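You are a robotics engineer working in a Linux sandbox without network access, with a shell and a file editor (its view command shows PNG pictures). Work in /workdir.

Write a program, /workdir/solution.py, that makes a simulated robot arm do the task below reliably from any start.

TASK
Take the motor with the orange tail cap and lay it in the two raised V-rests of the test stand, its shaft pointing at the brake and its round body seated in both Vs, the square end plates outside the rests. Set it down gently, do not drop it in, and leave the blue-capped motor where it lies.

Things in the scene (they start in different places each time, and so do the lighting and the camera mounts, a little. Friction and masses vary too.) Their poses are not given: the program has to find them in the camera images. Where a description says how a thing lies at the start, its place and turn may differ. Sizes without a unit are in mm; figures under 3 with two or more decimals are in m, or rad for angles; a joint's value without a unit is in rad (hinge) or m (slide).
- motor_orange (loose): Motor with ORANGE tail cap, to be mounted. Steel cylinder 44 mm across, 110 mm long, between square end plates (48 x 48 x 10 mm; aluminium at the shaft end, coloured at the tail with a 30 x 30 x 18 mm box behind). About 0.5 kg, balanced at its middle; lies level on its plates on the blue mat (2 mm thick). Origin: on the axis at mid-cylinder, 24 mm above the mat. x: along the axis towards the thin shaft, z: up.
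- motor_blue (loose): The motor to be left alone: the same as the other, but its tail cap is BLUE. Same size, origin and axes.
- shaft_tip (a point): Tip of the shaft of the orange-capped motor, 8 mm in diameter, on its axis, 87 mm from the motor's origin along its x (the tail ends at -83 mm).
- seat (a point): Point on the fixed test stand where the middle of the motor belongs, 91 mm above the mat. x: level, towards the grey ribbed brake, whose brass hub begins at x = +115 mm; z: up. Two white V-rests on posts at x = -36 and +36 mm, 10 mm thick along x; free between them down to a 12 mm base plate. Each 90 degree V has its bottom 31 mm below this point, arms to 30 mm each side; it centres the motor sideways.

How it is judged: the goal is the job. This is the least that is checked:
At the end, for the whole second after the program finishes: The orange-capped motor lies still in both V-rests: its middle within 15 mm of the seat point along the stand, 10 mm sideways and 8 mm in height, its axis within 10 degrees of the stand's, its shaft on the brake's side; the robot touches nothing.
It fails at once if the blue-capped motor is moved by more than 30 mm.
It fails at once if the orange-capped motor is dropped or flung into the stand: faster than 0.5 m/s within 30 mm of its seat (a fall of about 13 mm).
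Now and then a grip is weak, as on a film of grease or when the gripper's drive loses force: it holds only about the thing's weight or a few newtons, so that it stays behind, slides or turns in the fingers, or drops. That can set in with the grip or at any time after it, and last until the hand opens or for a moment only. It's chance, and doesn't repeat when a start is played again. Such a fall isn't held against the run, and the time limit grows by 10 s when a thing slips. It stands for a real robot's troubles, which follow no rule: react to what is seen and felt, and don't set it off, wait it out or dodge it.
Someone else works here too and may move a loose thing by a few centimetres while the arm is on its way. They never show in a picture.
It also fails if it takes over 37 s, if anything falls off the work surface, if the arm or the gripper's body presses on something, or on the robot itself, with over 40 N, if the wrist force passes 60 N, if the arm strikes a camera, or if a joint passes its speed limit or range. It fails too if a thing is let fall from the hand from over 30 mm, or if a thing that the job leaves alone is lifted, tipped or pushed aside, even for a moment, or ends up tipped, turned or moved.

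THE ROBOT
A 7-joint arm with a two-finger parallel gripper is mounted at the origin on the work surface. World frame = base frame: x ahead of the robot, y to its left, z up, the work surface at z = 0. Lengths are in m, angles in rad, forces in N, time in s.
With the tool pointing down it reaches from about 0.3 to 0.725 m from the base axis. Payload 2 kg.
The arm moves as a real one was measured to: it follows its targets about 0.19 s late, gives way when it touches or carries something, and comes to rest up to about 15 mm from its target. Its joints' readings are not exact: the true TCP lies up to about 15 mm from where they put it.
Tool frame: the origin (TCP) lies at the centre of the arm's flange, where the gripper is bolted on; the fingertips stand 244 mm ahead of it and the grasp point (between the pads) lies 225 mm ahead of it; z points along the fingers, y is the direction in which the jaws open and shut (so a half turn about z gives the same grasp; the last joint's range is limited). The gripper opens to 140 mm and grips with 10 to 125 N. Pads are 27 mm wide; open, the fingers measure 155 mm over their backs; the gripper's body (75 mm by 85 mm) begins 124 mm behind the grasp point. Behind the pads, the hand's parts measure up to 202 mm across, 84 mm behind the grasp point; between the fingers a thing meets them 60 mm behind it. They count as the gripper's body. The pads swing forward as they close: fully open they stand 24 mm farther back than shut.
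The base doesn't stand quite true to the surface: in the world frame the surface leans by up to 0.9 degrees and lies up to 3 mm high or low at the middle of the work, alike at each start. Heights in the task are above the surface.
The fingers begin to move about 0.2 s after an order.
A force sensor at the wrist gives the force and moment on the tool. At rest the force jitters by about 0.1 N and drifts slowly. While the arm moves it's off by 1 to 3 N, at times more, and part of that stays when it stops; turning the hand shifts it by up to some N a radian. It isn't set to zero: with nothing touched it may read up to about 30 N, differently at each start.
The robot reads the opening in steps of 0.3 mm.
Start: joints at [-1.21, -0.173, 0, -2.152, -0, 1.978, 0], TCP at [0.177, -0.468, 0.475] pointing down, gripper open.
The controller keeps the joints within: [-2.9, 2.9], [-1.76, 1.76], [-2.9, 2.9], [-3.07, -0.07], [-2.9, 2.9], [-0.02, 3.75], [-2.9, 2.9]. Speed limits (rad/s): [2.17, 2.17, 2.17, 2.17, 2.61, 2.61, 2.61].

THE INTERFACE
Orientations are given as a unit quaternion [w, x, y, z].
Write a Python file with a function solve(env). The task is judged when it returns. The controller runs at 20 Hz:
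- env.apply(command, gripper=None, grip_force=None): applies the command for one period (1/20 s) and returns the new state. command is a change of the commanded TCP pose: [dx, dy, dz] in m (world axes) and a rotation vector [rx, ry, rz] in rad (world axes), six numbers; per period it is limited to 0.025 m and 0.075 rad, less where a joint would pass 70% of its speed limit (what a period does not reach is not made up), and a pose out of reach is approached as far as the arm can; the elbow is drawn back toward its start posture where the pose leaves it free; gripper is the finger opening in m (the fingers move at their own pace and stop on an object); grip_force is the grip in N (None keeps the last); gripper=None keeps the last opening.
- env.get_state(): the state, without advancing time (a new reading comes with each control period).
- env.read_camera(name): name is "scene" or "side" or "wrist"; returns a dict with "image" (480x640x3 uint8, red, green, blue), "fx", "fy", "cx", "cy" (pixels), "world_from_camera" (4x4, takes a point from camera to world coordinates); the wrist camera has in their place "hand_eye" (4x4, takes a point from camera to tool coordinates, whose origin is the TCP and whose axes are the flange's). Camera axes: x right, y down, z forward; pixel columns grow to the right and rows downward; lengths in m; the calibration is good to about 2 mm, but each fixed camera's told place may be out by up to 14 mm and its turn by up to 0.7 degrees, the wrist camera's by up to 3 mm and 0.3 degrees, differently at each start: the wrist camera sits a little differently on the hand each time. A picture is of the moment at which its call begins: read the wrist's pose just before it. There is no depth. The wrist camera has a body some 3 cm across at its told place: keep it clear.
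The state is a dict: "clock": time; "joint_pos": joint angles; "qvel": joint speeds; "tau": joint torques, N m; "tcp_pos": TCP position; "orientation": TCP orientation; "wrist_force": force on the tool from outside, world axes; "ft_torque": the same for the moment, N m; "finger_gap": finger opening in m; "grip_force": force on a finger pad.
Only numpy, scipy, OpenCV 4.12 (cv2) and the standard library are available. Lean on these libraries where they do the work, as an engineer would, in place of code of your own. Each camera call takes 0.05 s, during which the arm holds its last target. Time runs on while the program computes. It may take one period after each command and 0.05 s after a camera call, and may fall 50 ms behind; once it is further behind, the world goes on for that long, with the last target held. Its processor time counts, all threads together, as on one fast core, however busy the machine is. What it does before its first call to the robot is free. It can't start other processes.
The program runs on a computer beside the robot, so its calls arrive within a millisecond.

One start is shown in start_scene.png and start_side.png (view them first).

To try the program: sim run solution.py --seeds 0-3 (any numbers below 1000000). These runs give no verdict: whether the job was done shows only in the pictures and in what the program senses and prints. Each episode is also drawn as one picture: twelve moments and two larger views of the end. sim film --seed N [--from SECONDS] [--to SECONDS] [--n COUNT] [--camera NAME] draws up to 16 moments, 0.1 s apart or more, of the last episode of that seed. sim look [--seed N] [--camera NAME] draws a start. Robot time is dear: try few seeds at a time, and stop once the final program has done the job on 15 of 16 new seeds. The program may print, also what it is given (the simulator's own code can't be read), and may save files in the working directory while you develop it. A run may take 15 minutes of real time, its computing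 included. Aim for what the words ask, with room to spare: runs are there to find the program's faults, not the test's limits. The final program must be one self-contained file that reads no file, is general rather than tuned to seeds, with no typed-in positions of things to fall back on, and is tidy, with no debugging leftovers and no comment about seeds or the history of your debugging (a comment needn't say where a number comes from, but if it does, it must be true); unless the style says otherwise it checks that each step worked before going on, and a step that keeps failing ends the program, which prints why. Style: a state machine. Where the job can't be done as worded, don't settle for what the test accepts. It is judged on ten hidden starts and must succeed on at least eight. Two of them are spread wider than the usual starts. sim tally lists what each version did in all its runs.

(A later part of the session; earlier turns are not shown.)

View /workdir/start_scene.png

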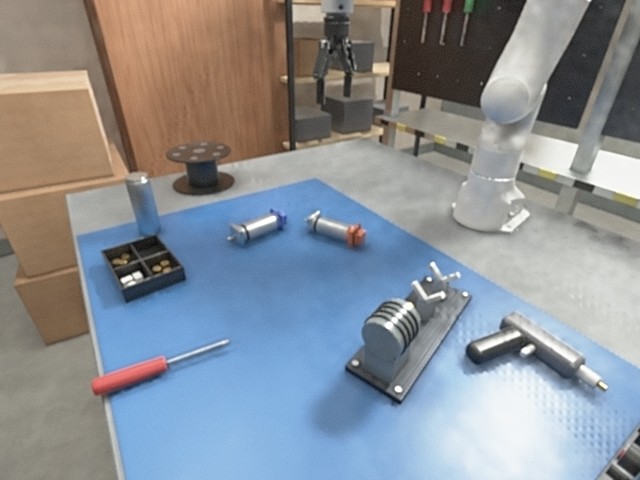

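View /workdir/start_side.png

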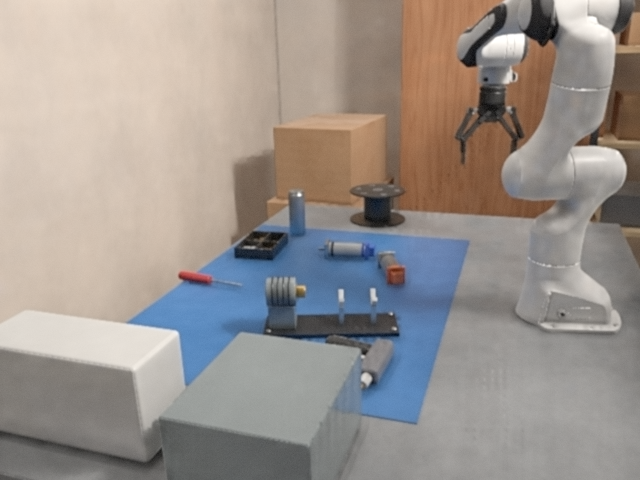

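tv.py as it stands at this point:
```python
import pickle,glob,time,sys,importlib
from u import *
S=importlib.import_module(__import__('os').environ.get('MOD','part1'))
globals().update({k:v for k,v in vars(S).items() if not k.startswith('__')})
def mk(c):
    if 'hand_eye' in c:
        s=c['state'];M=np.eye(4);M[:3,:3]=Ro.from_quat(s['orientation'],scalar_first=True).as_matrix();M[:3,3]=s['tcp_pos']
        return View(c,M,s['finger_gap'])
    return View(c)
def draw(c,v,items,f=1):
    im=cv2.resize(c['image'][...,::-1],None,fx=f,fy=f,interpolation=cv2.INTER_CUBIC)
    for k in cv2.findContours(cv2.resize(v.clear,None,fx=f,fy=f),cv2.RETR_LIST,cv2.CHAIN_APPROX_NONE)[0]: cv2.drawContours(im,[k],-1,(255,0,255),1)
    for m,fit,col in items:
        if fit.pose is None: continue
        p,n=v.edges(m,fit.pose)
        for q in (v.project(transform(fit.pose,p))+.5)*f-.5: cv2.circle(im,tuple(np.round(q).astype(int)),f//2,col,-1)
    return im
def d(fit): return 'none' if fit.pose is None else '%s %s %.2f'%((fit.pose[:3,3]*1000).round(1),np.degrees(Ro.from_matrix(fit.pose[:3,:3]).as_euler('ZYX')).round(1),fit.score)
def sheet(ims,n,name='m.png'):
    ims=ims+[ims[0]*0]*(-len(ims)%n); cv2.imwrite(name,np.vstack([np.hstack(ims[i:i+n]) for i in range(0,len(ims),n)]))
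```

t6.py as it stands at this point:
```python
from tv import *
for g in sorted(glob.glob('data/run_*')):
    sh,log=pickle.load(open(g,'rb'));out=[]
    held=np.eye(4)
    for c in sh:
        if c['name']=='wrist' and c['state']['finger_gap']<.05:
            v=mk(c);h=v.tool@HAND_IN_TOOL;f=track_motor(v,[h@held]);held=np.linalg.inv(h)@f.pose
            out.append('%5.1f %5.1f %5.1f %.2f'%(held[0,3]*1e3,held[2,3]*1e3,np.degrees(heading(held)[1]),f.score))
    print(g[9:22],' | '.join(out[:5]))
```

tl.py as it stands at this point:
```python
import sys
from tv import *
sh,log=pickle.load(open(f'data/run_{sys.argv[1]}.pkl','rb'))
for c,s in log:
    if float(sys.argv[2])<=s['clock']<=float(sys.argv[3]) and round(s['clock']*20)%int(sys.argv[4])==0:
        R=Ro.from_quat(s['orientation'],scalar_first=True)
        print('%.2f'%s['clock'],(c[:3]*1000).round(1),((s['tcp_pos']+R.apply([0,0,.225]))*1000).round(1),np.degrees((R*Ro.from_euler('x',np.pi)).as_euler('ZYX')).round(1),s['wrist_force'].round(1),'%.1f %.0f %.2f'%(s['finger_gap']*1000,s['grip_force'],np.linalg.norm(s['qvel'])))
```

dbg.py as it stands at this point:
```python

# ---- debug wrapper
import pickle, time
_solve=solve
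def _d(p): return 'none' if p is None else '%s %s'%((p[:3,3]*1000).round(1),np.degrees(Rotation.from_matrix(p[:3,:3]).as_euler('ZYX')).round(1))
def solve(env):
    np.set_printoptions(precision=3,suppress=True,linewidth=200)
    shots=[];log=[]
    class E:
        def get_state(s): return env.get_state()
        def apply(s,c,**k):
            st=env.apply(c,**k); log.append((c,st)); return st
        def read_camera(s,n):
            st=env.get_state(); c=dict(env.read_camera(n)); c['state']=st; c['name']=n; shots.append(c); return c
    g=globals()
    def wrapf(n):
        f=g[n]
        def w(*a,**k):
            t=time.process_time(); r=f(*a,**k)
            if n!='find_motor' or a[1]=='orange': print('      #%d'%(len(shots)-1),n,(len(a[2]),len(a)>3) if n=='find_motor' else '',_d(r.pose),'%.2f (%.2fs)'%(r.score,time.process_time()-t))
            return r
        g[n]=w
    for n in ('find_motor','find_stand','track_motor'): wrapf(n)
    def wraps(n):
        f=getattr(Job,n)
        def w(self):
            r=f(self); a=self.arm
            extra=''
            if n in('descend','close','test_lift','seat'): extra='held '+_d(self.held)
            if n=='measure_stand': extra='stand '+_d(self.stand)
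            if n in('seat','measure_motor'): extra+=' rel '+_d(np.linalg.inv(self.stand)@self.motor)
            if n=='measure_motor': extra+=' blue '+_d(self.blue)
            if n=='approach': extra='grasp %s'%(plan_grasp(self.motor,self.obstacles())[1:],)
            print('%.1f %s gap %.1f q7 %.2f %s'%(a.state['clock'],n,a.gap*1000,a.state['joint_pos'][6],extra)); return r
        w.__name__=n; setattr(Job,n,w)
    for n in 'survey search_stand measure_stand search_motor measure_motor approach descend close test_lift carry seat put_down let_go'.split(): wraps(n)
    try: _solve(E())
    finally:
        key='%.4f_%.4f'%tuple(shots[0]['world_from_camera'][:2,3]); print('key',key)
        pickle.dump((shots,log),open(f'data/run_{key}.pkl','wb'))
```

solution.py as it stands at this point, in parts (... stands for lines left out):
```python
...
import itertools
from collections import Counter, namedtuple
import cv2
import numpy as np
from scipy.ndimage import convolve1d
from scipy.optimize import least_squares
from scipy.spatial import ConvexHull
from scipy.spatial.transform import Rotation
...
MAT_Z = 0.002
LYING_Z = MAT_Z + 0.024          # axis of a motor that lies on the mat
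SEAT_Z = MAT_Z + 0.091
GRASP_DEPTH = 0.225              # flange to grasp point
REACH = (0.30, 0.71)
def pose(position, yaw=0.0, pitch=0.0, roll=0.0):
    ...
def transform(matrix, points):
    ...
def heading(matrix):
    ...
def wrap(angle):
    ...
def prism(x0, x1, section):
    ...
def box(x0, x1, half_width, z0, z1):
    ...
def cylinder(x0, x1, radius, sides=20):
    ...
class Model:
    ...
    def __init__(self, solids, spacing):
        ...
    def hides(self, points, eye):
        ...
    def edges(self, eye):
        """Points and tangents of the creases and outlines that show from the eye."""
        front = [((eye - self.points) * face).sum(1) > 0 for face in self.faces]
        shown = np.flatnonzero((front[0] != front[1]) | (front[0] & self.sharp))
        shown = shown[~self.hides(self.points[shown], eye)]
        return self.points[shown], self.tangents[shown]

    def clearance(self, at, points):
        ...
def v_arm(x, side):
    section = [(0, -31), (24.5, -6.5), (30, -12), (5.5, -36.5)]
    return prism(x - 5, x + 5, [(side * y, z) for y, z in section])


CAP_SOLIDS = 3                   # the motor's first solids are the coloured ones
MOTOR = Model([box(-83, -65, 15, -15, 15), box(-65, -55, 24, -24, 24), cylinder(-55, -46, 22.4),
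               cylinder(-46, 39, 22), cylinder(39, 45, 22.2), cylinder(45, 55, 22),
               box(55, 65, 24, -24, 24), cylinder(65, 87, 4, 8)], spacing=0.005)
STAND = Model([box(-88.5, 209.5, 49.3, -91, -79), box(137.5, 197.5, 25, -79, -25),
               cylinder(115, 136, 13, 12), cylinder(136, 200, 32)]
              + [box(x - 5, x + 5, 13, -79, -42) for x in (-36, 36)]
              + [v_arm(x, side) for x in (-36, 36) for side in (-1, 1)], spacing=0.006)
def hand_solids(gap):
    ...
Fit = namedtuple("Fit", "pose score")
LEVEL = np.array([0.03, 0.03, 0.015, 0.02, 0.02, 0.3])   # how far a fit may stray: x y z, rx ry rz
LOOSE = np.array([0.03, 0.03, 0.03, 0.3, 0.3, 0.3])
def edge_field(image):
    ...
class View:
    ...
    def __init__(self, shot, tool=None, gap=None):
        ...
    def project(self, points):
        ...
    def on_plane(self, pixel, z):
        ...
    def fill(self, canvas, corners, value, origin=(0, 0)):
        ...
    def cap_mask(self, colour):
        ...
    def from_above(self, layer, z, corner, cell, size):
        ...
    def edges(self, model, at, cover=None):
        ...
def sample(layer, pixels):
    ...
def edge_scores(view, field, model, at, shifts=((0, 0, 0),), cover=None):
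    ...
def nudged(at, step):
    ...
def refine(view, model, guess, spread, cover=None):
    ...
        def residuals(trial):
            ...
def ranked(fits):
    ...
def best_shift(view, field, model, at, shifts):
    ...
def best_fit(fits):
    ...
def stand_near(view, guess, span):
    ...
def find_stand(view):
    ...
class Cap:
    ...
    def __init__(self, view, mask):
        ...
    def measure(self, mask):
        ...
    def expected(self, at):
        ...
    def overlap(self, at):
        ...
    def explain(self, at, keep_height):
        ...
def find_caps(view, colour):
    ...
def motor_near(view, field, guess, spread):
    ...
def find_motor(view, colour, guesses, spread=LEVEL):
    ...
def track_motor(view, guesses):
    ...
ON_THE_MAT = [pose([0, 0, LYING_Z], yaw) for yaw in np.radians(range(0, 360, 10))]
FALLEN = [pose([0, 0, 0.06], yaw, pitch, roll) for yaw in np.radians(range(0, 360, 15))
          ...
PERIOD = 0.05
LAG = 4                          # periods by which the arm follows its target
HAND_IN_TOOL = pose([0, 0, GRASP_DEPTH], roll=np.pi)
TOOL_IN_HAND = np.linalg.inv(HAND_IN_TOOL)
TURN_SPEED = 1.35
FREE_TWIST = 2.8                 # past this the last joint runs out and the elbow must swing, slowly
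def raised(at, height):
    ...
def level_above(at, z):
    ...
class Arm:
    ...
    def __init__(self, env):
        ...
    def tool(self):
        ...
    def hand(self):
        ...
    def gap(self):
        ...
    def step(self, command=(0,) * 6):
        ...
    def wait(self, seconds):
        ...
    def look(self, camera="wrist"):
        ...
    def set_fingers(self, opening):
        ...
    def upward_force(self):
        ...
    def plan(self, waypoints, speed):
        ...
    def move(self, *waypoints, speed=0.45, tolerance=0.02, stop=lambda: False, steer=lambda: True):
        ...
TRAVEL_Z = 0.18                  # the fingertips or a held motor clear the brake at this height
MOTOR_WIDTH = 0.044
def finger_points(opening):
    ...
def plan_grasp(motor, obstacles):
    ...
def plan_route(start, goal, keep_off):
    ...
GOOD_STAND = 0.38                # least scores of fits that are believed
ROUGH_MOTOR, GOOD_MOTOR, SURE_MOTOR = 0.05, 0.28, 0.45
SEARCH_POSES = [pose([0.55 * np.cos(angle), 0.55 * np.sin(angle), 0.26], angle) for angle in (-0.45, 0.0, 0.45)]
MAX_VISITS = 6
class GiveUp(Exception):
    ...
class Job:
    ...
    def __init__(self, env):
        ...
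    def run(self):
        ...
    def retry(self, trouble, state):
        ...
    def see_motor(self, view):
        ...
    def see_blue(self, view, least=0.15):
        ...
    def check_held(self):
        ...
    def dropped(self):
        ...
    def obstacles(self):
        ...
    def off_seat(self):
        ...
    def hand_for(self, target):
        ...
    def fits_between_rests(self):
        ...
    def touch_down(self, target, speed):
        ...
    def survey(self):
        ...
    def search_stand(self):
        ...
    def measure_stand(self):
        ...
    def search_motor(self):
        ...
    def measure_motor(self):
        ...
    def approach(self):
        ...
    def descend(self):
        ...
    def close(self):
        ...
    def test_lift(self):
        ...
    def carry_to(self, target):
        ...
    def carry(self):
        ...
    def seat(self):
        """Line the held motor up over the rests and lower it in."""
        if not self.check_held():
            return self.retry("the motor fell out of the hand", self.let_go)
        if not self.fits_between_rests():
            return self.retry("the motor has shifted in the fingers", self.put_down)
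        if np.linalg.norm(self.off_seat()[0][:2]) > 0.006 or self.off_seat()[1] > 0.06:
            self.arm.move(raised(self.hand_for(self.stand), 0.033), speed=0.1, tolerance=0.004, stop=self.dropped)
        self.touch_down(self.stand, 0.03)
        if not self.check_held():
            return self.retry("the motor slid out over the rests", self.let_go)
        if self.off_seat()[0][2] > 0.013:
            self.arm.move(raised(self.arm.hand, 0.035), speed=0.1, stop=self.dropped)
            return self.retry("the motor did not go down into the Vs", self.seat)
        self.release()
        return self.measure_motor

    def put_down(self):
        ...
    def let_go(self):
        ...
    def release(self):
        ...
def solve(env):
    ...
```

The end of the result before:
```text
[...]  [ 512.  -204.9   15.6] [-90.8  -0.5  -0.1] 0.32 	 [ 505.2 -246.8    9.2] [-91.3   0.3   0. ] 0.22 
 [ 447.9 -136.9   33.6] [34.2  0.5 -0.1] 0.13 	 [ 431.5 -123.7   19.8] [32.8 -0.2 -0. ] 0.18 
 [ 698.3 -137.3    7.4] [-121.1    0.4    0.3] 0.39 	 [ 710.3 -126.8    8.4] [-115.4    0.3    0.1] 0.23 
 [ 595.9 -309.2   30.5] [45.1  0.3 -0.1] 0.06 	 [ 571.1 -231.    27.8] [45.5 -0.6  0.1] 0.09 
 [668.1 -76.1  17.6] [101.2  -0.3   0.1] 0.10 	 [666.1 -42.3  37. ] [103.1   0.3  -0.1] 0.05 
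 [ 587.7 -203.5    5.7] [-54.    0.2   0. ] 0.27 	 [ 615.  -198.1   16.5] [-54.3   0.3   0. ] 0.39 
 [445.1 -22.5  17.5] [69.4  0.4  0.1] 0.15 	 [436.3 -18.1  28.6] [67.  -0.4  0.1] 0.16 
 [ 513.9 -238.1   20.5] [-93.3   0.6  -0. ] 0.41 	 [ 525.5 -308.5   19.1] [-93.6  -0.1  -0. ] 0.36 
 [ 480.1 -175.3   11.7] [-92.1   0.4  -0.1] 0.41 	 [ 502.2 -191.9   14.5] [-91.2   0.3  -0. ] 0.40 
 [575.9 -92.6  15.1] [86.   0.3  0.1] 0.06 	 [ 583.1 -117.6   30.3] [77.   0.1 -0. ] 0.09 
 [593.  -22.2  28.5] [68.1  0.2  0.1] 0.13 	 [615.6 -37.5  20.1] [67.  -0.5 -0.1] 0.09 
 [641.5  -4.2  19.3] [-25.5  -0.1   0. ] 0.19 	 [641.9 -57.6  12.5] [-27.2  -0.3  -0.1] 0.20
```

```bash
cd /workdir; cat > t7.py <<'E'
from tv import *
sh,log=pickle.load(open('data/run_0.8783_0.5024.pkl','rb'));c=sh[9];v=mk(c);h=v.tool@HAND_IN_TOOL;g=h@pose([.0017,.001,.0001],0,.01)
cap=find_caps(v,'orange')[0]
fs=[refine(v,MOTOR,g,LOOSE),find_motor(v,'orange',[g],LOOSE)]
for f in fs: print(d(Fit(np.linalg.inv(h)@f.pose,f.score)),cap.overlap(f.pose))
cv2.imwrite('m.png',np.hstack([draw(c,v,[(MOTOR,f,(0,255,0))],4)[480:1700,950:1500] for f in fs]))
E
MOD=solution python3 t7.py
```

View /workdir/m.png

```text
[1.8 0.8 1.1] [ 0.7  0.5 -2.4] 0.60 0.9350563286944996
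[ 3.1  0.7 -1. ] [ 1.3 -2.5 -3.8] 0.57 0.8938885157824042
```

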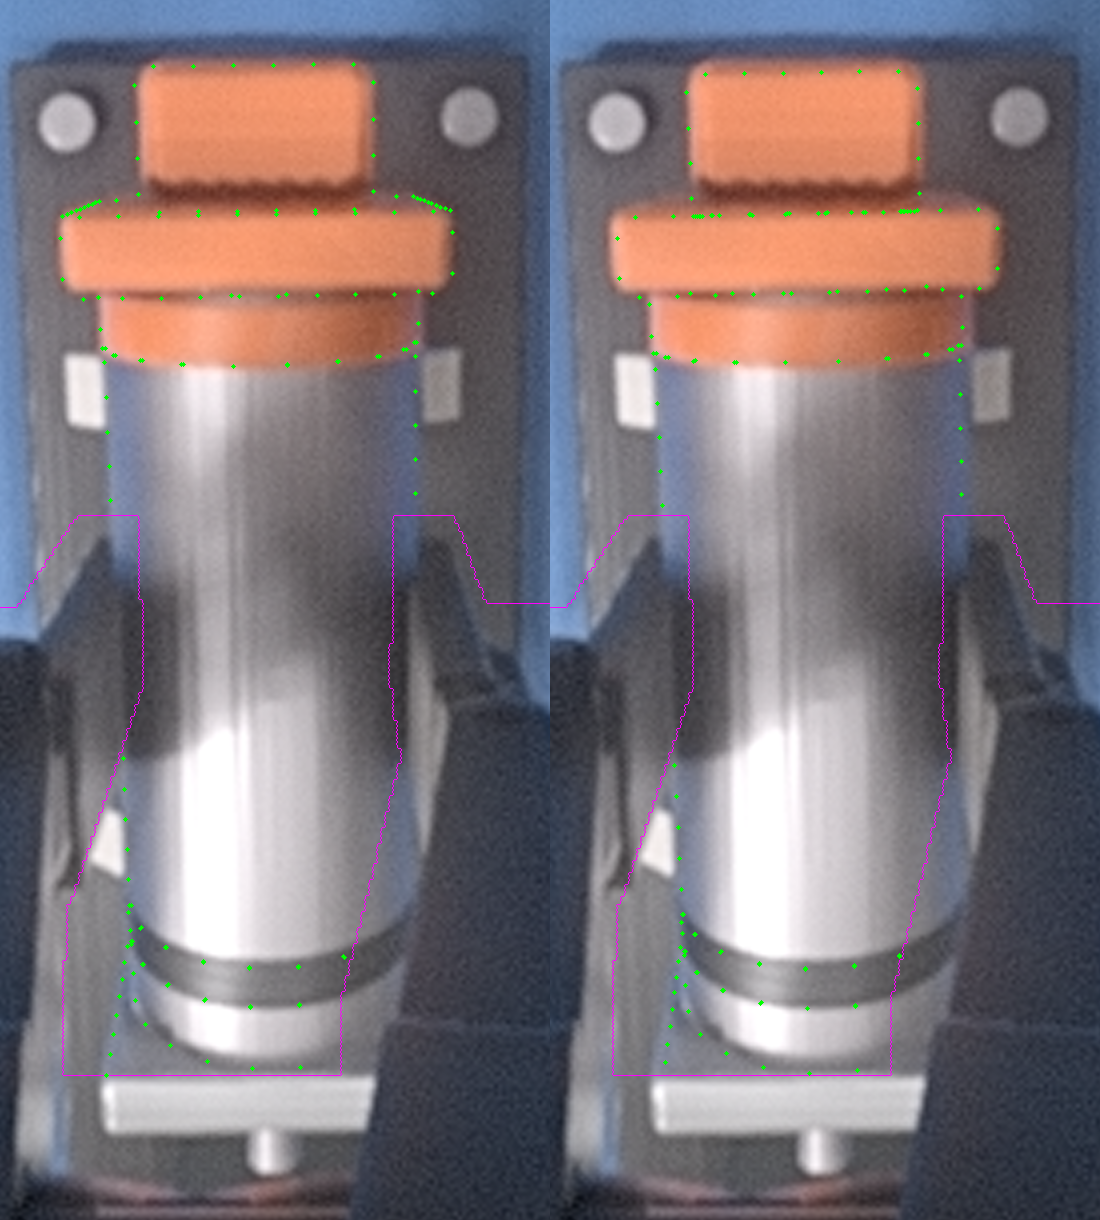

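```bash
cd /workdir; python3 - <<'E'
s=open('part1.py').read()
s=s.replace('''        front = [((eye - self.points) * face).sum(1) > 0 for face in self.faces]
        shown = np.flatnonzero((front[0] != front[1]) | (front[0] & self.sharp))
''','''        sight = eye - self.points
        front = [(sight * face).sum(1) > 0 for face in self.faces]
        end_on = abs((sight * self.tangents).sum(1)) > 0.93 * np.linalg.norm(sight, axis=1)
        shown = np.flatnonzero(((front[0] != front[1]) | (front[0] & self.sharp)) & ~end_on)
''')
s=s.replace("spacing=0.005","spacing=0.004").replace("cylinder(-46, 39, 22), cylinder(39, 45, 22.2)","cylinder(-46, 38.5, 22), cylinder(38.5, 45, 22.2)")
open('part1.py','w').write(s)
s=open('part2.py').read()
s=s.replace('''        self.touch_down(self.stand, 0.03)
''','''        self.touch_down(self.stand, 0.03)
        felt_height = (self.arm.hand @ self.held)[2, 3] - self.stand[2, 3]
''').replace("if self.off_seat()[0][2] > 0.013:","if min(felt_height, self.off_seat()[0][2]) > 0.011:")
open('part2.py','w').write(s)
s=open('dbg.py').read()
s=s.replace("            st=env.apply(c,**k); log","""            if FAULT and F['job'] is not None and F['n']<FAULT[1]+8 and (F['n'] or eval(FAULT[0],globals(),dict(j=F['job'],h=F['job'].arm.hand[:3,3],state=F['state'],dist=np.linalg.norm((F['job'].arm.hand-F['job'].stand)[:2,3]) if F['job'].stand is not None else 9))):
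                if not F['n']: print('FAULT at',F['job'].arm.state['clock'])
                F['n']+=1
                if F['n']<=FAULT[1]: k=dict(k,gripper=FAULT[2])
            st=env.apply(c,**k); log""")
s=s.replace("    shots=[];log=[]","    shots=[];log=[];F=dict(job=None,n=0,state='')")
s=s.replace("            r=f(self); a=","            F['job']=self;F['state']=n\n            r=f(self); a=")
s=s.replace("_solve=solve","_solve=solve\nFAULT=None")
open('dbg.py','w').write(s)
E
cat > mk.sh <<'E'
cat part1.py part2.py > solution.py; cat solution.py dbg.py > debug.py
f(){ (cat debug.py; echo "FAULT=$2") > fault_$1.py; }
f mid "(\"state=='carry' and dist<.3\",4,.052)"
f near "(\"state=='carry' and dist<.10\",4,.052)"
f over "(\"state=='seat'\",4,.052)"
f stay "(\"state=='test_lift'\",14,.052)"
E
sh mk.sh; MOD=solution OPENBLAS_NUM_THREADS=1 python3 t6.py
for x in "mid 7" "near 10" "stay 16"; do set -- $x; sim run fault_$1.py --seeds $2 | grep -v printed | awk '/^seed|peaks/{print;next} /FAULT/{p=1} p'; done
```

```text
0.8540_0.4958  -1.0   2.2  -0.2 0.62 |  -0.7   1.4  -1.2 0.65 |   0.1  -0.9  -0.9 0.60 |  -1.1   0.8  -0.9 0.63
0.8551_0.5247  -0.4   0.3  -1.3 0.62 |  -0.4   0.3  -1.3 0.63 |  -2.2   2.8  -1.0 0.60 |  -2.3   2.7  -0.9 0.62
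0.8612_0.4829  -2.3  -1.0  -0.5 0.63 |  -2.3  -1.1  -0.8 0.62 |  -2.3  -1.5  -0.9 0.62 |  -2.6  -1.2  -0.6 0.62
0.8618_0.5060   0.2   0.5  -0.7 0.62 |   0.2   0.3  -1.1 0.62 |  -0.2   1.1   0.2 0.64 |  -0.2   0.9  -0.5 0.65
0.8645_0.5176  -0.7   0.7  -1.0 0.58 |  -0.5   0.3  -1.5 0.57 |  -0.9   1.9   1.6 0.58 |  -0.9   1.6   1.2 0.63
0.8649_0.5183  -1.1  -0.1  -1.5 0.61 |  -1.0  -0.1  -1.5 0.62 |  -1.6   0.6  -1.3 0.59 |  -1.7   0.7  -1.3 0.64
0.8654_0.5070  -1.2  -0.8   0.0 0.61 |  -1.0  -1.1  -0.7 0.61 |  -1.6   0.1  -0.9 0.63 |  -1.7  -0.0  -1.1 0.66
0.8669_0.5184  -0.5  -1.1  -1.3 0.67 |  -0.2  -1.7  -2.7 0.68 |  -1.4   0.4  -0.1 0.66 |  -1.7   0.7  -0.9 0.69
0.8681_0.4873  -1.6   0.3  -1.1 0.58 |  -1.6   0.1  -1.8 0.58 |  -1.7   0.3   0.3 0.56 |  -1.7   0.6  -0.0 0.61
0.8750_0.5129  -0.7   0.2  -1.4 0.58 |  -0.7   0.1  -1.7 0.55 |  -1.2   1.8  -1.2 0.60 |  -1.2   1.7  -1.2 0.64
0.8783_0.5024   1.7   1.0  -1.1 0.61 |   1.4   2.0   0.3 0.61 |   2.8  -0.5  -0.6 0.59 |   1.5   1.6   0.9 0.59
0.8786_0.5188  -1.1   0.3  -0.9 0.59 |  -1.1   0.3  -1.0 0.59 |  -0.8  -0.2  -1.4 0.60 |  -0.7   0.3  -0.7 0.65
0.8788_0.4998   0.9  -0.2   0.3 0.61 |   1.2  -0.7  -0.6 0.62 |  -0.5   2.4   1.7 0.58 |  -0.7   3.0   1.6 0.64
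0.8822_0.5134  -1.2   0.9  -1.4 0.53 |  -1.2   1.4  -1.0 0.54 |  -1.1   1.1   1.2 0.67 |  -1.3   1.5   1.1 0.68 |  -1.1   1.1   1.2 0.69
0.8885_0.5094   2.9   1.5  -4.8 0.52 |   2.2   2.9  -2.0 0.54 |   2.7   1.8  -2.3 0.57 |   1.7   4.0   0.7 0.63
0.8889_0.5087   1.2   2.6  -1.0 0.58 |   1.2   2.5  -1.1 0.61 |   1.4   2.5   0.5 0.59 |   0.8   3.9   1.0 0.63
0.8998_0.5104  -0.4  -1.5  -0.9 0.65 |  -0.4  -1.5  -0.8 0.63 |  -0.8  -1.1  -1.1 0.63 |  -0.6  -1.8  -1.3 0.69
seed 7: stopped at 37.00 s: out of time (37.0 s, 2.26 s of it while the program computed)
  peaks (forces smoothed over 0.04 s; joint_speed as a share of its limit): {'wrist_N': 7.83, 'joint_speed': 0.49}
    FAULT at 13.9
    14.4 s: the motor fell on the way; going on with 'let_go'
    14.4 carry gap 29.7 q7 1.17 
    15.1 let_go gap 75.8 q7 0.97 
          #8 find_motor (36, False) [614.8 -13.4  26.3] [-55.7  -0.2  -0.3] 0.50 (0.11s)
    15.8 search_motor gap 140.0 q7 0.96 
          #9 find_motor (36, False) [612.6 -12.9  27.4] [-55.7   0.2  -0.1] 0.59 (0.11s)
    16.7 measure_motor gap 140.0 q7 0.96  rel [  21.1 -183.3  -70.2] [-48.6   0.8  -0.4] blue [513.3 -31.3  22.8] [-27.7  -0.4  -0.1]
          #10 find_motor (36, False) [612.1 -10.3  26.6] [-55.1  -0.5  -0.1] 0.56 (0.11s)
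    18.0 approach gap 67.9 q7 0.99 grasp (0.068, np.float64(0.012843616429519918))
          #11 find_motor (36, False) [611.   -9.2  27.6] [-55.4  -0.8  -0.1] 0.50 (0.12s)
    20.1 descend gap 67.9 q7 1.01 held [30.2 -0.3 -1.6] [-0.  -0.8 -0.4]
          #12 find_motor (1, True) [613.5 -10.1  36.3] [-54.8 -11.3   1.9] 0.65 (0.06s)
          #12 track_motor  [613.5 -10.1  36.3] [-54.8 -11.3   1.9] 0.65 (0.12s)
    20.7 close gap 41.1 q7 1.01 held [31.9  0.5  8.6] [  0.5 -11.    1.6]
          #13 find_motor (1, True) [617.1 -10.7  60.2] [-54.9 -11.9   2.5] 0.64 (0.06s)
          #13 track_motor  [617.2 -10.6  60.6] [-54.8 -12.    2.6] 0.64 (0.11s)
    21.8 test_lift gap 41.1 q7 1.01 held [32.1  0.6  8.7] [  0.6 -11.1   1.7]
          #14 find_motor (1, True) [ 517.4 -296.2   67.7] [-165.7   -0.1    1.9] 0.63 (0.04s)
          #14 track_motor  [ 517.4 -296.3   68.2] [-165.6   -0.4    1.7] 0.63 (0.07s)
    26.8 put_down gap 41.1 q7 2.15 
    28.9 let_go gap 75.8 q7 2.21 
          #15 find_motor (36, False) [ 526.5 -301.8   24.1] [-167.5   -0.3    0.2] 0.50 (0.16s)
    29.7 search_motor gap 140.0 q7 2.25 
          #16 find_motor (36, False) [ 528.2 -300.7   25.1] [-167.3    0.     0.2] 0.58 (0.13s)
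    30.8 measure_motor gap 140.0 q7 2.40  rel [ -27.  -479.4  -73.2] [-160.2   -0.5   -0.2] blue [504.8 -30.   16.9] [-26.6   0.1  -0.2]
          #17 find_motor (36, False) [ 528.5 -298.1   25.1] [-167.3   -0.     0.1] 0.57 (0.13s)
    31.9 approach gap 76.2 q7 2.41 grasp (0.076, np.float64(0.12971329957266545))
          #18 find_motor (36, False) [ 528.8 -296.    25.9] [-167.2   -0.1   -0. ] 0.58 (0.14s)
    34.0 descend gap 76.2 q7 2.41 held [-1.8 -0.8 -1.2] [ 0.2 -0.2 -0.2]
          #19 find_motor (1, True) [ 530.4 -298.    26.1] [-166.7   -0.7   -0.2] 0.62 (0.05s)
          #19 track_motor  [ 530.4 -298.    26.1] [-166.7   -0.7   -0.2] 0.62 (0.08s)
    34.6 close gap 41.1 q7 2.41 held [-0.7 -0.2  0.7] [ 0.6 -0.9 -0.5]
          #20 find_motor (1, True) [ 536.6 -301.6   50.3] [-166.7   -0.5    0.5] 0.63 (0.05s)
          #20 track_motor  [ 536.6 -301.6   50.3] [-166.7   -0.5    0.5] 0.63 (0.08s)
    35.6 test_lift gap 41.1 q7 2.41 held [-0.6 -0.3  0.5] [ 0.6 -1.3 -0.5]
    key 0.8540_0.4958
seed 7 drawn, picture: /workdir/pics/film_46_7.png
1 run
seed 10: ran (33.39 s, 3.44 s of it while the program computed)
  peaks (forces smoothed over 0.04 s; joint_speed as a share of its limit): {'wrist_N': 7.86, 'joint_speed': 0.5}
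    FAULT at 13.1333
    13.6 s: the motor fell on the way; going on with 'let_go'
    13.6 carry gap 29.7 q7 0.50 
    14.3 let_go gap 75.8 q7 0.49 
          #8 find_motor (36, False) [312.5 211.3  16.4] [157.9  -0.1  -0.1] 0.18 (0.16s)
          #8 find_motor (2, True) [407.1 176.9 -66.9] [-8.7 -8.5  7.3] 0.23 (0.20s)
          #8 track_motor  [407.1 176.9 -66.9] [-8.7 -8.5  7.3] 0.23 (0.21s)
          #8 find_motor (240, True) [423.9 180.2  58.8] [ -6.9 -38.   -6.8] 0.46 (1.06s)
    15.2 search_motor gap 140.0 q7 0.49 
          #9 find_motor (36, False) [430.8 175.7   4.4] [-12.5  -0.3  -0.1] 0.19 (0.11s)
          #9 find_motor (2, True) [424.  182.1  62. ] [ -7.1 -37.9  -6.8] 0.52 (0.10s)
          #9 track_motor  [424.1 182.2  62. ] [ -6.8 -37.9  -7.5] 0.52 (0.13s)
    17.6 measure_motor gap 140.0 q7 0.49  rel [-83.9  -2.3 -34.4] [  2.7 -37.1  -7.5] blue [554.1 -95.5  19.4] [-5.9 -0.2 -0.4]
          #10 find_motor (36, False) [429.9 176.7  28.6] [-16.9  -0.4   0.1] 0.09 (0.16s)
          #10 find_motor (2, True) [417.4 190.8  68.1] [ -6.7 -37.9  -5.5] 0.53 (0.10s)
          #10 track_motor  [417.4 190.8  68.1] [ -6.7 -37.9  -5.5] 0.53 (0.13s)
    19.6 approach gap 76.2 q7 1.03 grasp (0.076, np.float64(0.028818209183066414))
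          #11 find_motor (36, False) [427.4 181.1  21.5] [-13.6  -0.8  -0.2] 0.14 (0.12s)
          #11 find_motor (2, True) [415.8 191.1  66.8] [ -6.3 -38.6  -6.6] 0.57 (0.09s)
          #11 track_motor  [415.8 191.1  66.8] [ -6.3 -38.6  -6.6] 0.57 (0.12s)
    22.3 descend gap 76.2 q7 1.31 held [-4.  -2.  -0.2] [  1.1 -10.3  -6.5]
          #12 find_motor (1, True) [416.2 191.7  66.9] [ -6.7 -37.7  -5.9] 0.60 (0.05s)
          #12 track_motor  [416.2 191.7  66.9] [ -6.7 -37.7  -5.9] 0.60 (0.08s)
    23.1 close gap 41.1 q7 1.31 held [-1.5 -1.8 -0.3] [ 0.7 -9.6 -6.1]
          #13 find_motor (1, True) [410.7 195.7  91.9] [ -6.8 -37.1  -5.1] 0.57 (0.04s)
          #13 track_motor  [410.7 195.7  91.9] [ -6.8 -37.1  -5.1] 0.58 (0.07s)
    24.1 test_lift gap 41.1 q7 1.17 held [-1.6 -1.9 -0.4] [ 0.7 -9.9 -6.3]
    26.7 carry gap 41.1 q7 0.43 
          #14 find_motor (1, True) [511.2 173.3 137.2] [-9.7  0.5 -6.6] 0.52 (0.04s)
          #14 track_motor  [511.2 173.3 137.1] [-9.8  0.5 -6.4] 0.53 (0.07s)
          #15 find_motor (1, True) [508.  170.5  93.1] [-9.4  0.2 -5.6] 0.54 (0.05s)
          #15 track_motor  [508.  170.6  93. ] [-9.5  0.5 -5.4] 0.54 (0.09s)
    30.8 seat gap 75.8 q7 0.42 held [-1.3 -1.8 -0.1] [ 0.3 -8.8 -5.2] rel [ 1.2  0.  -4.6] [-0.1  1.3 -5.5]
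          #16 find_motor (36, False) [509.7 162.1  41.1] [-15.    0.2   0.1] 0.13 (0.14s)
          #16 find_motor (2, True) [508.8 169.9  94.8] [-9.7 -0.2 -4.7] 0.61 (0.12s)
          #16 track_motor  [508.8 169.9  94.8] [-9.7 -0.2 -4.8] 0.61 (0.21s)
    31.7 s: the motor is seated, +2 mm along the stand
    31.7 measure_motor gap 140.0 q7 0.46  rel [ 2.1 -0.5 -2.9] [-0.2  0.6 -4.9] blue [567.6 -98.6  13.1] [-4.1 -0.3 -0. ]
    key 0.8649_0.5183
seed 10 drawn, picture: /workdir/pics/film_47_10.png
1 run
seed 16: ran (28.66 s, 2.06 s of it while the program computed)
  peaks (forces smoothed over 0.04 s; joint_speed as a share of its limit): {'wrist_N': 13.88, 'joint_speed': 0.68}; upsets: ['motor_orange was moved 20 mm at 2.2 s']
    FAULT at 9.1833
          #7 find_motor (1, True) [ 603.2 -130.4   28.4] [77.5  0.4 -2.6] 0.51 (0.07s)
          #7 track_motor  [ 603.2 -130.4   28.4] [77.5  0.4 -2.6] 0.51 (0.11s)
    10.7 s: the motor slides in the fingers; going on with 'let_go'
    10.7 test_lift gap 0.0 q7 -1.55 held [  2.4   5.7 -33.3] [-0.6 -0.3 -1. ]
    12.4 let_go gap 75.8 q7 -1.55 
          #8 find_motor (36, False) [ 614.3 -137.5   28.1] [73.2 -0.1 -0.2] 0.49 (0.10s)
    13.2 search_motor gap 140.0 q7 -1.55 
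          #9 find_motor (36, False) [ 614.1 -136.8   27. ] [72.9 -0.1  0.1] 0.51 (0.11s)
    14.5 measure_motor gap 140.0 q7 -1.50  rel [ 128.9 -241.8  -70.4] [75.9 -0.2  0.3] blue [436.5 -44.8  21.4] [12.6 -0.2  0.1]
          #10 find_motor (36, False) [ 613.6 -134.2   27.1] [73.4  0.1 -0.2] 0.50 (0.17s)
    16.1 approach gap 76.2 q7 -1.49 grasp (0.076, np.float64(0.0450973353474231))
          #11 find_motor (36, False) [ 613.3 -132.8   28.6] [73.5  0.2 -0.1] 0.54 (0.10s)
    18.2 descend gap 76.2 q7 -1.49 held [ 1.3  0.2 -1.3] [ 0.4  0.3 -0.1]
          #12 find_motor (1, True) [ 614.8 -132.1   26.7] [73.5 -2.3 -0.2] 0.55 (0.04s)
          #12 track_motor  [ 614.8 -132.1   26.7] [73.5 -2.3 -0.2] 0.55 (0.08s)
    18.8 close gap 40.8 q7 -1.49 held [ 2.1  0.4 -1. ] [ 0.4 -2.1 -0.2]
          #13 find_motor (1, True) [ 622.5 -133.8   51. ] [73.6 -2.5 -2.2] 0.57 (0.04s)
          #13 track_motor  [ 622.6 -133.5   50.7] [73.7 -1.9 -2.8] 0.58 (0.08s)
    19.8 test_lift gap 40.8 q7 -1.49 held [ 2.4  0.2 -1.3] [ 0.6 -1.6 -1.8]
    22.6 carry gap 40.8 q7 0.28 
          #14 find_motor (1, True) [497.3 109.  138.1] [-2.9 -1.9 -2. ] 0.57 (0.04s)
          #14 track_motor  [497.3 109.  138.1] [-2.9 -1.9 -2. ] 0.57 (0.07s)
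          #15 find_motor (1, True) [498.9 114.1  97.8] [-3.4  0.7 -0.9] 0.63 (0.04s)
          #15 track_motor  [498.9 114.1  97.8] [-3.4  0.7 -0.9] 0.63 (0.08s)
    26.4 seat gap 75.8 q7 0.29 held [ 1.2 -0.1  0.7] [ 0.4  1.  -1.2] rel [0.9 2.4 1.6] [-0.4  0.9 -0.7]
          #16 find_motor (36, False) [506.9 114.2  39.5] [-2.7 -0.2  0.1] 0.13 (0.13s)
          #16 find_motor (2, True) [500.9 111.6  95.7] [-2.6 -2.1 -1.2] 0.61 (0.09s)
          #16 track_motor  [500.9 111.6  95.7] [-2.6 -2.1 -1.2] 0.61 (0.14s)
    27.0 s: the motor is seated, +3 mm along the stand
    27.0 measure_motor gap 140.0 q7 0.29  rel [ 3.   0.1 -0.5] [ 0.5 -1.9 -1. ] blue [436.5 -44.8  21.4] [12.6 -0.2  0.1]
    key 0.8885_0.5094
seed 16 drawn, picture: /workdir/pics/film_48_16.png
1 run
```

View /workdir/pics/film_46_7.png

View /workdir/pics/film_47_10.png

```bash
cd /workdir; python3 -c "
from tv import *
sh,log=pickle.load(open('data/run_0.8540_0.4958.pkl','rb'))
sheet([sh[i]['image'][...,::-1] for i in (9,10,11)],3)"; python3 tl.py 0.8540_0.4958 11.9 15 2;python3 tl.py 0.8885_0.5094 9 12.5 2
```

View /workdir/m.png

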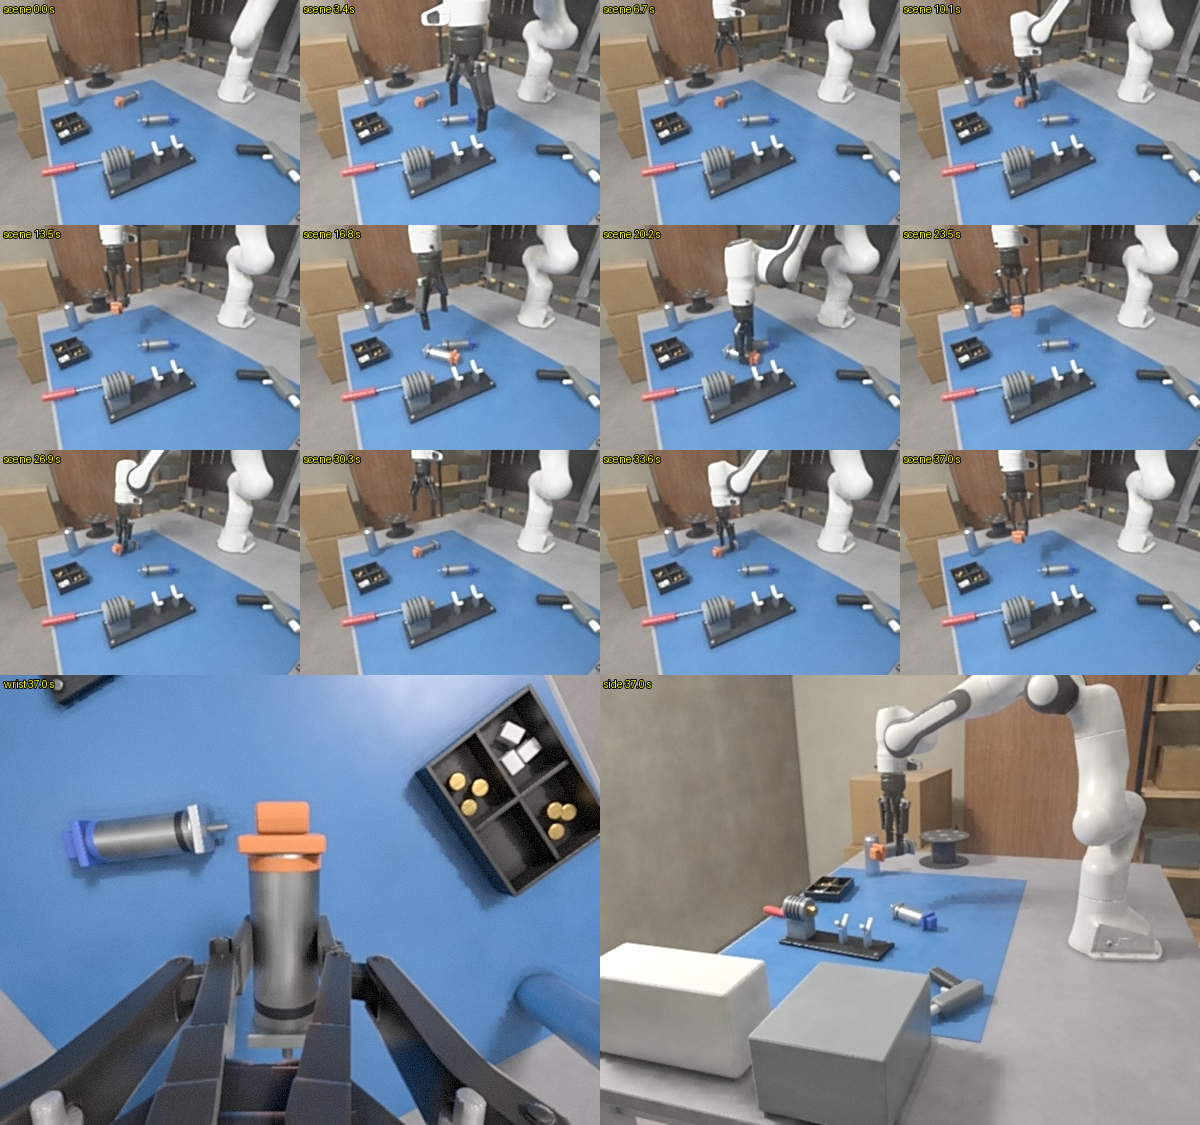

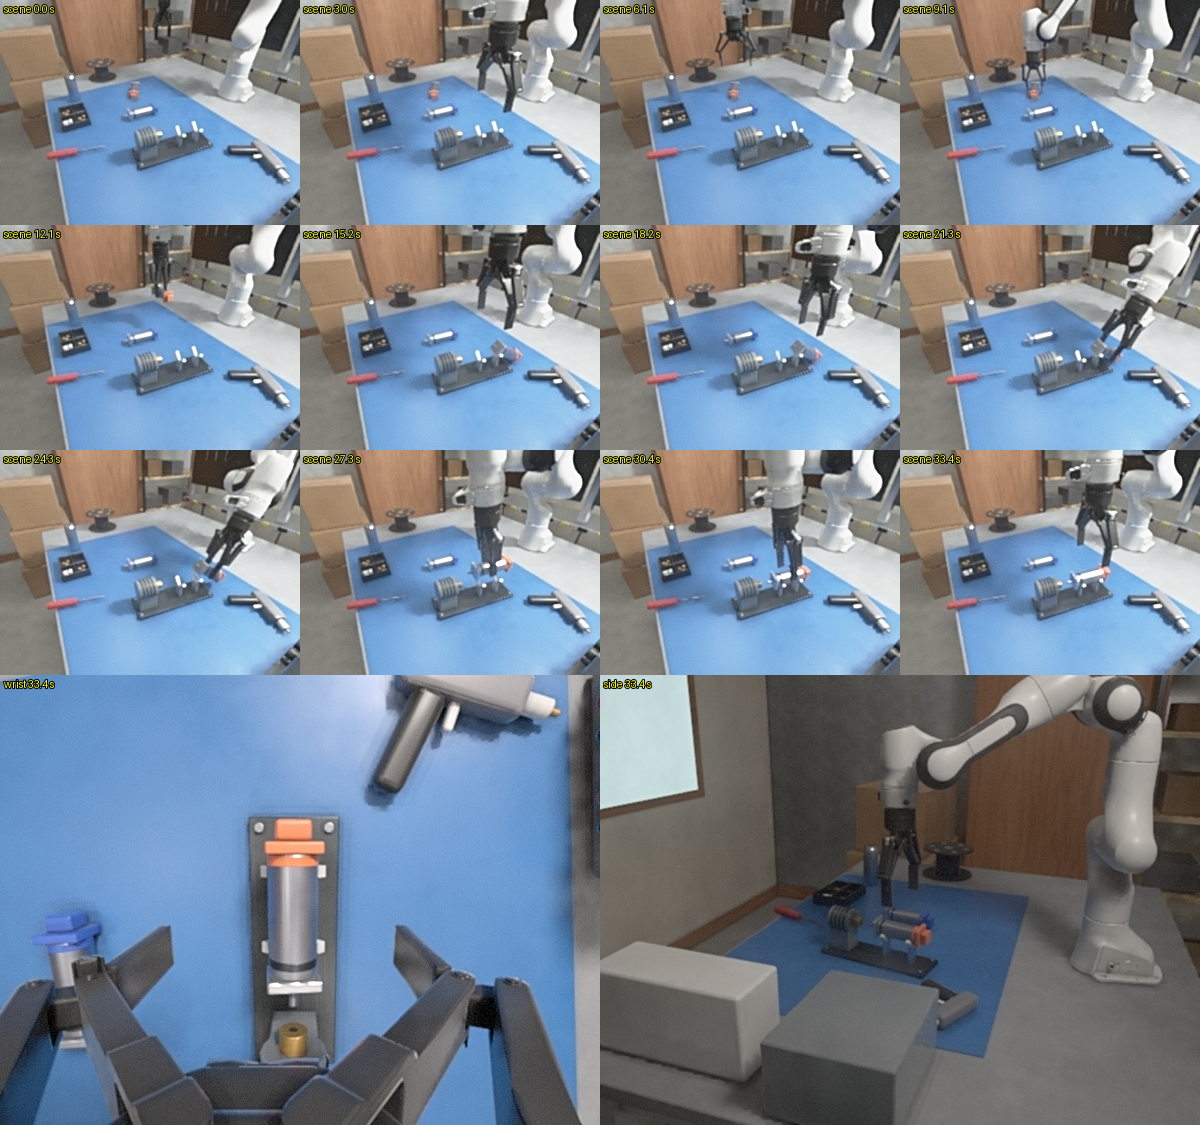

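```text
11.90 [-0.6  0.3  0.8] [ 525.1 -297.    35. ] [-165.7    0.7    0.2] [  2.8 -13.3  -3.6] 41.1 61 0.18
12.00 [-0.7  0.4  0. ] [ 526.1 -297.4   42. ] [-165.7    0.8    0.3] [  3.5 -14.5  -3.5] 41.1 61 0.15
12.10 [-0.8  0.4  0. ] [ 526.4 -297.5   47.3] [-165.7    0.9    0.3] [  3.5 -14.6  -3.2] 41.1 61 0.10
12.20 [-0.7  0.4  2.1] [ 526.4 -297.5   49.9] [-165.7    1.     0.4] [  3.7 -14.7  -3.1] 41.1 61 0.04
12.30 [0.  0.  0.2] [ 525.9 -297.4   50.5] [-165.7    0.9    0.3] [  3.7 -14.7  -3.5] 41.1 61 0.03
12.40 [ 0.1 -0.   2.3] [ 525.4 -297.2   50.8] [-165.7    0.9    0.3] [  3.3 -14.6  -3.6] 41.1 61 0.02
12.50 [ 0.1 -0.1  7.3] [ 525.  -297.    51.4] [-165.7    0.8    0.2] [  2.8 -14.8  -3.9] 41.1 61 0.05
12.60 [ 0.2 -0.1 12.9] [ 524.1 -296.4   54.5] [-165.7    0.7    0.1] [  4.  -15.1  -6.1] 41.1 61 0.19
12.70 [ 0.7  0.1 16. ] [ 522.3 -295.2   64.4] [-165.7    0.5   -0.1] [  1.9 -14.3  -5.7] 41.1 61 0.48
12.80 [ 1.6  2.  13.9] [ 521.9 -294.3   85.2] [-165.6    0.3   -0.4] [  3.1 -15.2  -5.5] 41.1 61 0.78
12.90 [4.  4.9 8.6] [ 523.8 -293.7  115.7] [-165.3    0.3   -0.4] [  1.8 -14.1  -2.7] 41.1 61 0.90
13.00 [6.4 7.9 3.3] [ 528.  -290.5  148.6] [-164.1    0.5   -0.2] [  3.6 -15.3  -2. ] 41.1 61 0.81
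13.10 [7.7 9.5 0.5] [ 534.9 -281.6  174.4] [-160.7    0.9    0.2] [  3.3 -16.2   0.7] 41.1 61 0.75
13.20 [7.9 9.9 0. ] [ 545.1 -266.6  187.9] [-155.3    1.1    0.4] [  2.3 -16.4  -2.3] 41.1 61 0.81
13.30 [ 7.9 10.   0. ] [ 557.4 -246.3  191.1] [-148.4    1.1    0.5] [  4.9 -15.5  -3.8] 41.1 61 0.88
13.40 [ 7.9 10.   0. ] [ 570.7 -223.5  189.6] [-141.     0.9    0.5] [  1.9 -16.3  -4.4] 41.1 61 0.94
13.50 [ 7.3 10.2  0. ] [ 584.9 -201.1  187.1] [-133.3    0.7    0.4] [  3.4 -13.8  -4.7] 41.1 61 1.01
13.60 [ 5.3 10.8  0. ] [ 599.5 -180.3  185.4] [-125.6    0.5    0.4] [  5.1 -14.2  -5.4] 41.1 61 1.06
13.70 [ 2.4 11.5  0. ] [ 613.5 -160.3  184.6] [-117.9    0.4    0.4] [  4.5 -15.6  -4.4] 41.1 61 1.05
13.80 [-0.1 12.2  0. ] [ 625.2 -140.   184.1] [-110.2    0.4    0.5] [  6.2 -14.6  -2.8] 41.1 61 1.02
13.90 [-1.1 12.4  0. ] [ 633.  -118.3  183.3] [-102.5    0.4    0.6] [  4.3 -14.2  -5.3] 41.1 61 0.99
14.00 [-1.2 12.4 -0. ] [636.5 -94.8 183. ] [-94.8   0.4   0.6] [  3.  -14.4  -5.2] 41.1 61 0.99
14.10 [-1.2 12.4  0. ] [639.4 -70.1 183.4] [-87.1   0.5   0.6] [  4.1 -13.2  -2.8] 41.1 61 0.98
14.20 [-1.2 12.4  0. ] [641.5 -44.6 184.9] [-79.4   0.6   0.8] [  3.  -13.3   2.6] 51.8 0 0.99
14.30 [-1.2 12.4  0. ] [642.2 -19.  188.9] [-71.6   0.5   1.2] [  2.6 -14.1   0.5] 52.1 0 0.99
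14.40 [-1.2 12.4  0. ] [640.4   6.8 192.1] [-63.9   0.4   1.4] [  5.7 -11.7   1.5] 29.7 0 0.99
14.50 [0. 0. 0.] [637.   32.1 193.6] [-56.3   0.3   1.4] [  3.5 -12.9   0. ] 4.7 0 0.82
14.60 [0. 0. 0.] [633.7  50.5 194. ] [-51.8   0.2   1.4] [ 3.5 -9.8  0.6] 0.0 0 0.37
14.70 [0. 0. 0.] [631.8  57.  193.9] [-49.9   0.1   1.3] [  3.2 -11.3   1.7] 22.4 0 0.18
14.80 [0. 0. 0.] [631.4  55.1 193.5] [-49.2   0.1   1.2] [  3.3 -12.    2. ] 47.4 0 0.16
14.90 [0. 0. 0.] [631.7  50.5 193.1] [-49.   -0.    1.1] [  3.9 -12.8   2.5] 72.4 0 0.14
15.00 [0. 0. 0.] [631.9  47.  192.7] [-49.   -0.1   0.9] [  3.5 -13.2   1.3] 75.8 0 0.13
9.08 [0. 0. 0.] [ 599.1 -131.1   27.3] [78.1  0.4 -0.2] [10.1  1.4  5.7] 41.1 61 0.03
9.18 [0. 0. 0.] [ 599.1 -131.1   26.9] [78.1  0.4 -0.2] [8.4 1.1 9.3] 41.1 62 0.01
9.28 [0.  0.  0.2] [ 599.1 -131.1   26.8] [78.1  0.4 -0.2] [8.6 0.9 9.7] 41.1 62 0.01
9.38 [ 0.  -0.   1.9] [ 599.1 -131.1   26.8] [78.1  0.4 -0.2] [8.3 1.2 9.7] 41.1 62 0.01
9.48 [-0.   0.   4.2] [ 599.  -131.1   26.6] [78.1  0.5 -0.1] [8.7 0.8 8.2] 50.2 0 0.02
9.58 [-0.  0.  5.] [ 600.3 -131.5   27.6] [78.1  0.5 -0.3] [8.3 1.  8.6] 52.1 0 0.06
9.68 [-0.4  0.1  4.8] [ 603.8 -132.4   31.1] [78.1  0.5 -0.7] [7.4 0.9 7.6] 52.1 1 0.07
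9.78 [-0.8  0.2  3.1] [ 606.1 -133.    36.7] [78.1  0.5 -1. ] [8.6 0.5 7.5] 52.1 0 0.16
9.88 [-0.9  0.2  0.8] [ 606.6 -133.3   44.7] [78.1  0.6 -1.1] [8.9 0.  8.8] 52.1 0 0.20
9.98 [-0.8  0.2  0. ] [ 607.6 -133.5   53.2] [78.1  0.6 -1.4] [9.2 1.5 8.8] 52.1 0 0.17
10.08 [-0.8  0.2  0. ] [ 607.9 -133.6   59.3] [78.1  0.7 -1.6] [8.9 0.7 8.5] 52.1 0 0.11
10.18 [-0.8  0.2  0.8] [ 607.5 -133.4   61.8] [78.2  0.7 -1.5] [8.7 0.8 8.7] 42.0 0 0.05
10.40 [0. 0. 0.] [ 605.5 -133.3   70.5] [78.1  0.7 -1.5] [8.6 0.9 9.6] 0.0 0 0.05
10.50 [ 0. -0. -0.] [ 603.2 -132.8   68.8] [78.1  0.8 -1.3] [8.4 0.8 9. ] 0.0 0 0.06
10.60 [0. 0. 0.] [ 600.4 -132.3   66.4] [78.1  0.8 -0.9] [8.  0.7 9.5] 0.0 1 0.06
10.70 [0. 0. 0.] [ 600.2 -132.3   66.4] [78.2  0.8 -0.9] [ 8.9  0.5 10. ] 0.0 0 0.01
10.80 [0. 0. 0.] [ 600.2 -132.3   66.4] [78.2  0.8 -0.9] [ 9.   0.6 10.2] 0.0 1 0.01
10.90 [0. 0. 0.] [ 599.5 -132.2   66.5] [78.2  0.8 -0.8] [ 5.7  1.3 13.9] 9.8 2 0.05
11.00 [0. 0. 0.] [ 599.1 -132.2   66.3] [78.2  0.8 -0.8] [8.4 0.8 8.7] 34.8 0 0.02
11.10 [0. 0. 0.] [ 598.6 -132.2   65.9] [78.2  0.8 -0.7] [8.4 0.5 8.7] 59.7 0 0.01
11.20 [0. 0. 0.] [ 598.5 -132.3   65.8] [78.2  0.8 -0.7] [8.8 1.  8.6] 75.8 0 0.01
11.30 [0. 0. 0.] [ 598.5 -132.3   65.8] [78.2  0.8 -0.7] [8.8 0.8 8.7] 75.8 0 0.01
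11.40 [-0.   0.   0.4] [ 598.5 -132.3   65.8] [78.2  0.9 -0.7] [8.8 1.1 8.7] 75.8 0 0.01
11.50 [-0.   0.1  3.8] [ 598.5 -132.3   65.8] [78.2  0.9 -0.7] [8.4 0.8 8.5] 75.8 0 0.01
11.60 [-0.1  0.1  8.4] [ 598.5 -132.4   65.9] [78.2  0.9 -0.7] [8.6 0.8 8.1] 75.8 0 0.01
11.70 [-0.1  0.2 10. ] [ 598.9 -132.4   68.5] [78.2  0.9 -0.8] [8.9 0.4 7. ] 75.8 0 0.16
11.80 [-0.1  0.1 10. ] [ 598.6 -132.4   78.4] [78.2  0.9 -0.7] [9.  1.  6.7] 75.8 0 0.42
11.90 [-0.  0. 10.] [ 599.  -132.6   96.5] [78.2  1.  -0.6] [9.9 1.7 9.1] 75.8 0 0.57
12.00 [-0.   0.   8.9] [ 599.5 -132.8  119.1] [78.1  1.1 -0.7] [7.7 1.9 8.7] 75.8 0 0.61
12.10 [0.  0.  4.8] [ 599.4 -132.9  142.3] [78.1  1.2 -0.8] [9.6 2.  8.8] 75.8 0 0.57
12.20 [0.  0.  0.9] [ 599.2 -133.1  162.2] [78.1  1.2 -1. ] [ 7.3  0.7 10.2] 75.8 0 0.41
12.30 [-0.2  0.2  0. ] [ 599.  -133.1  175.1] [78.1  1.3 -1.3] [ 8.4  1.1 10. ] 75.8 0 0.19
12.40 [-0.1  0.2  0. ] [ 598.7 -133.   179.5] [78.1  1.3 -1.4] [ 8.1  0.4 10.1] 75.8 0 0.03
12.50 [0.  0.  0.5] [ 598.3 -132.6  179.4] [78.1  1.3 -1.3] [8.5 0.5 8.8] 75.8 0 0.02
```

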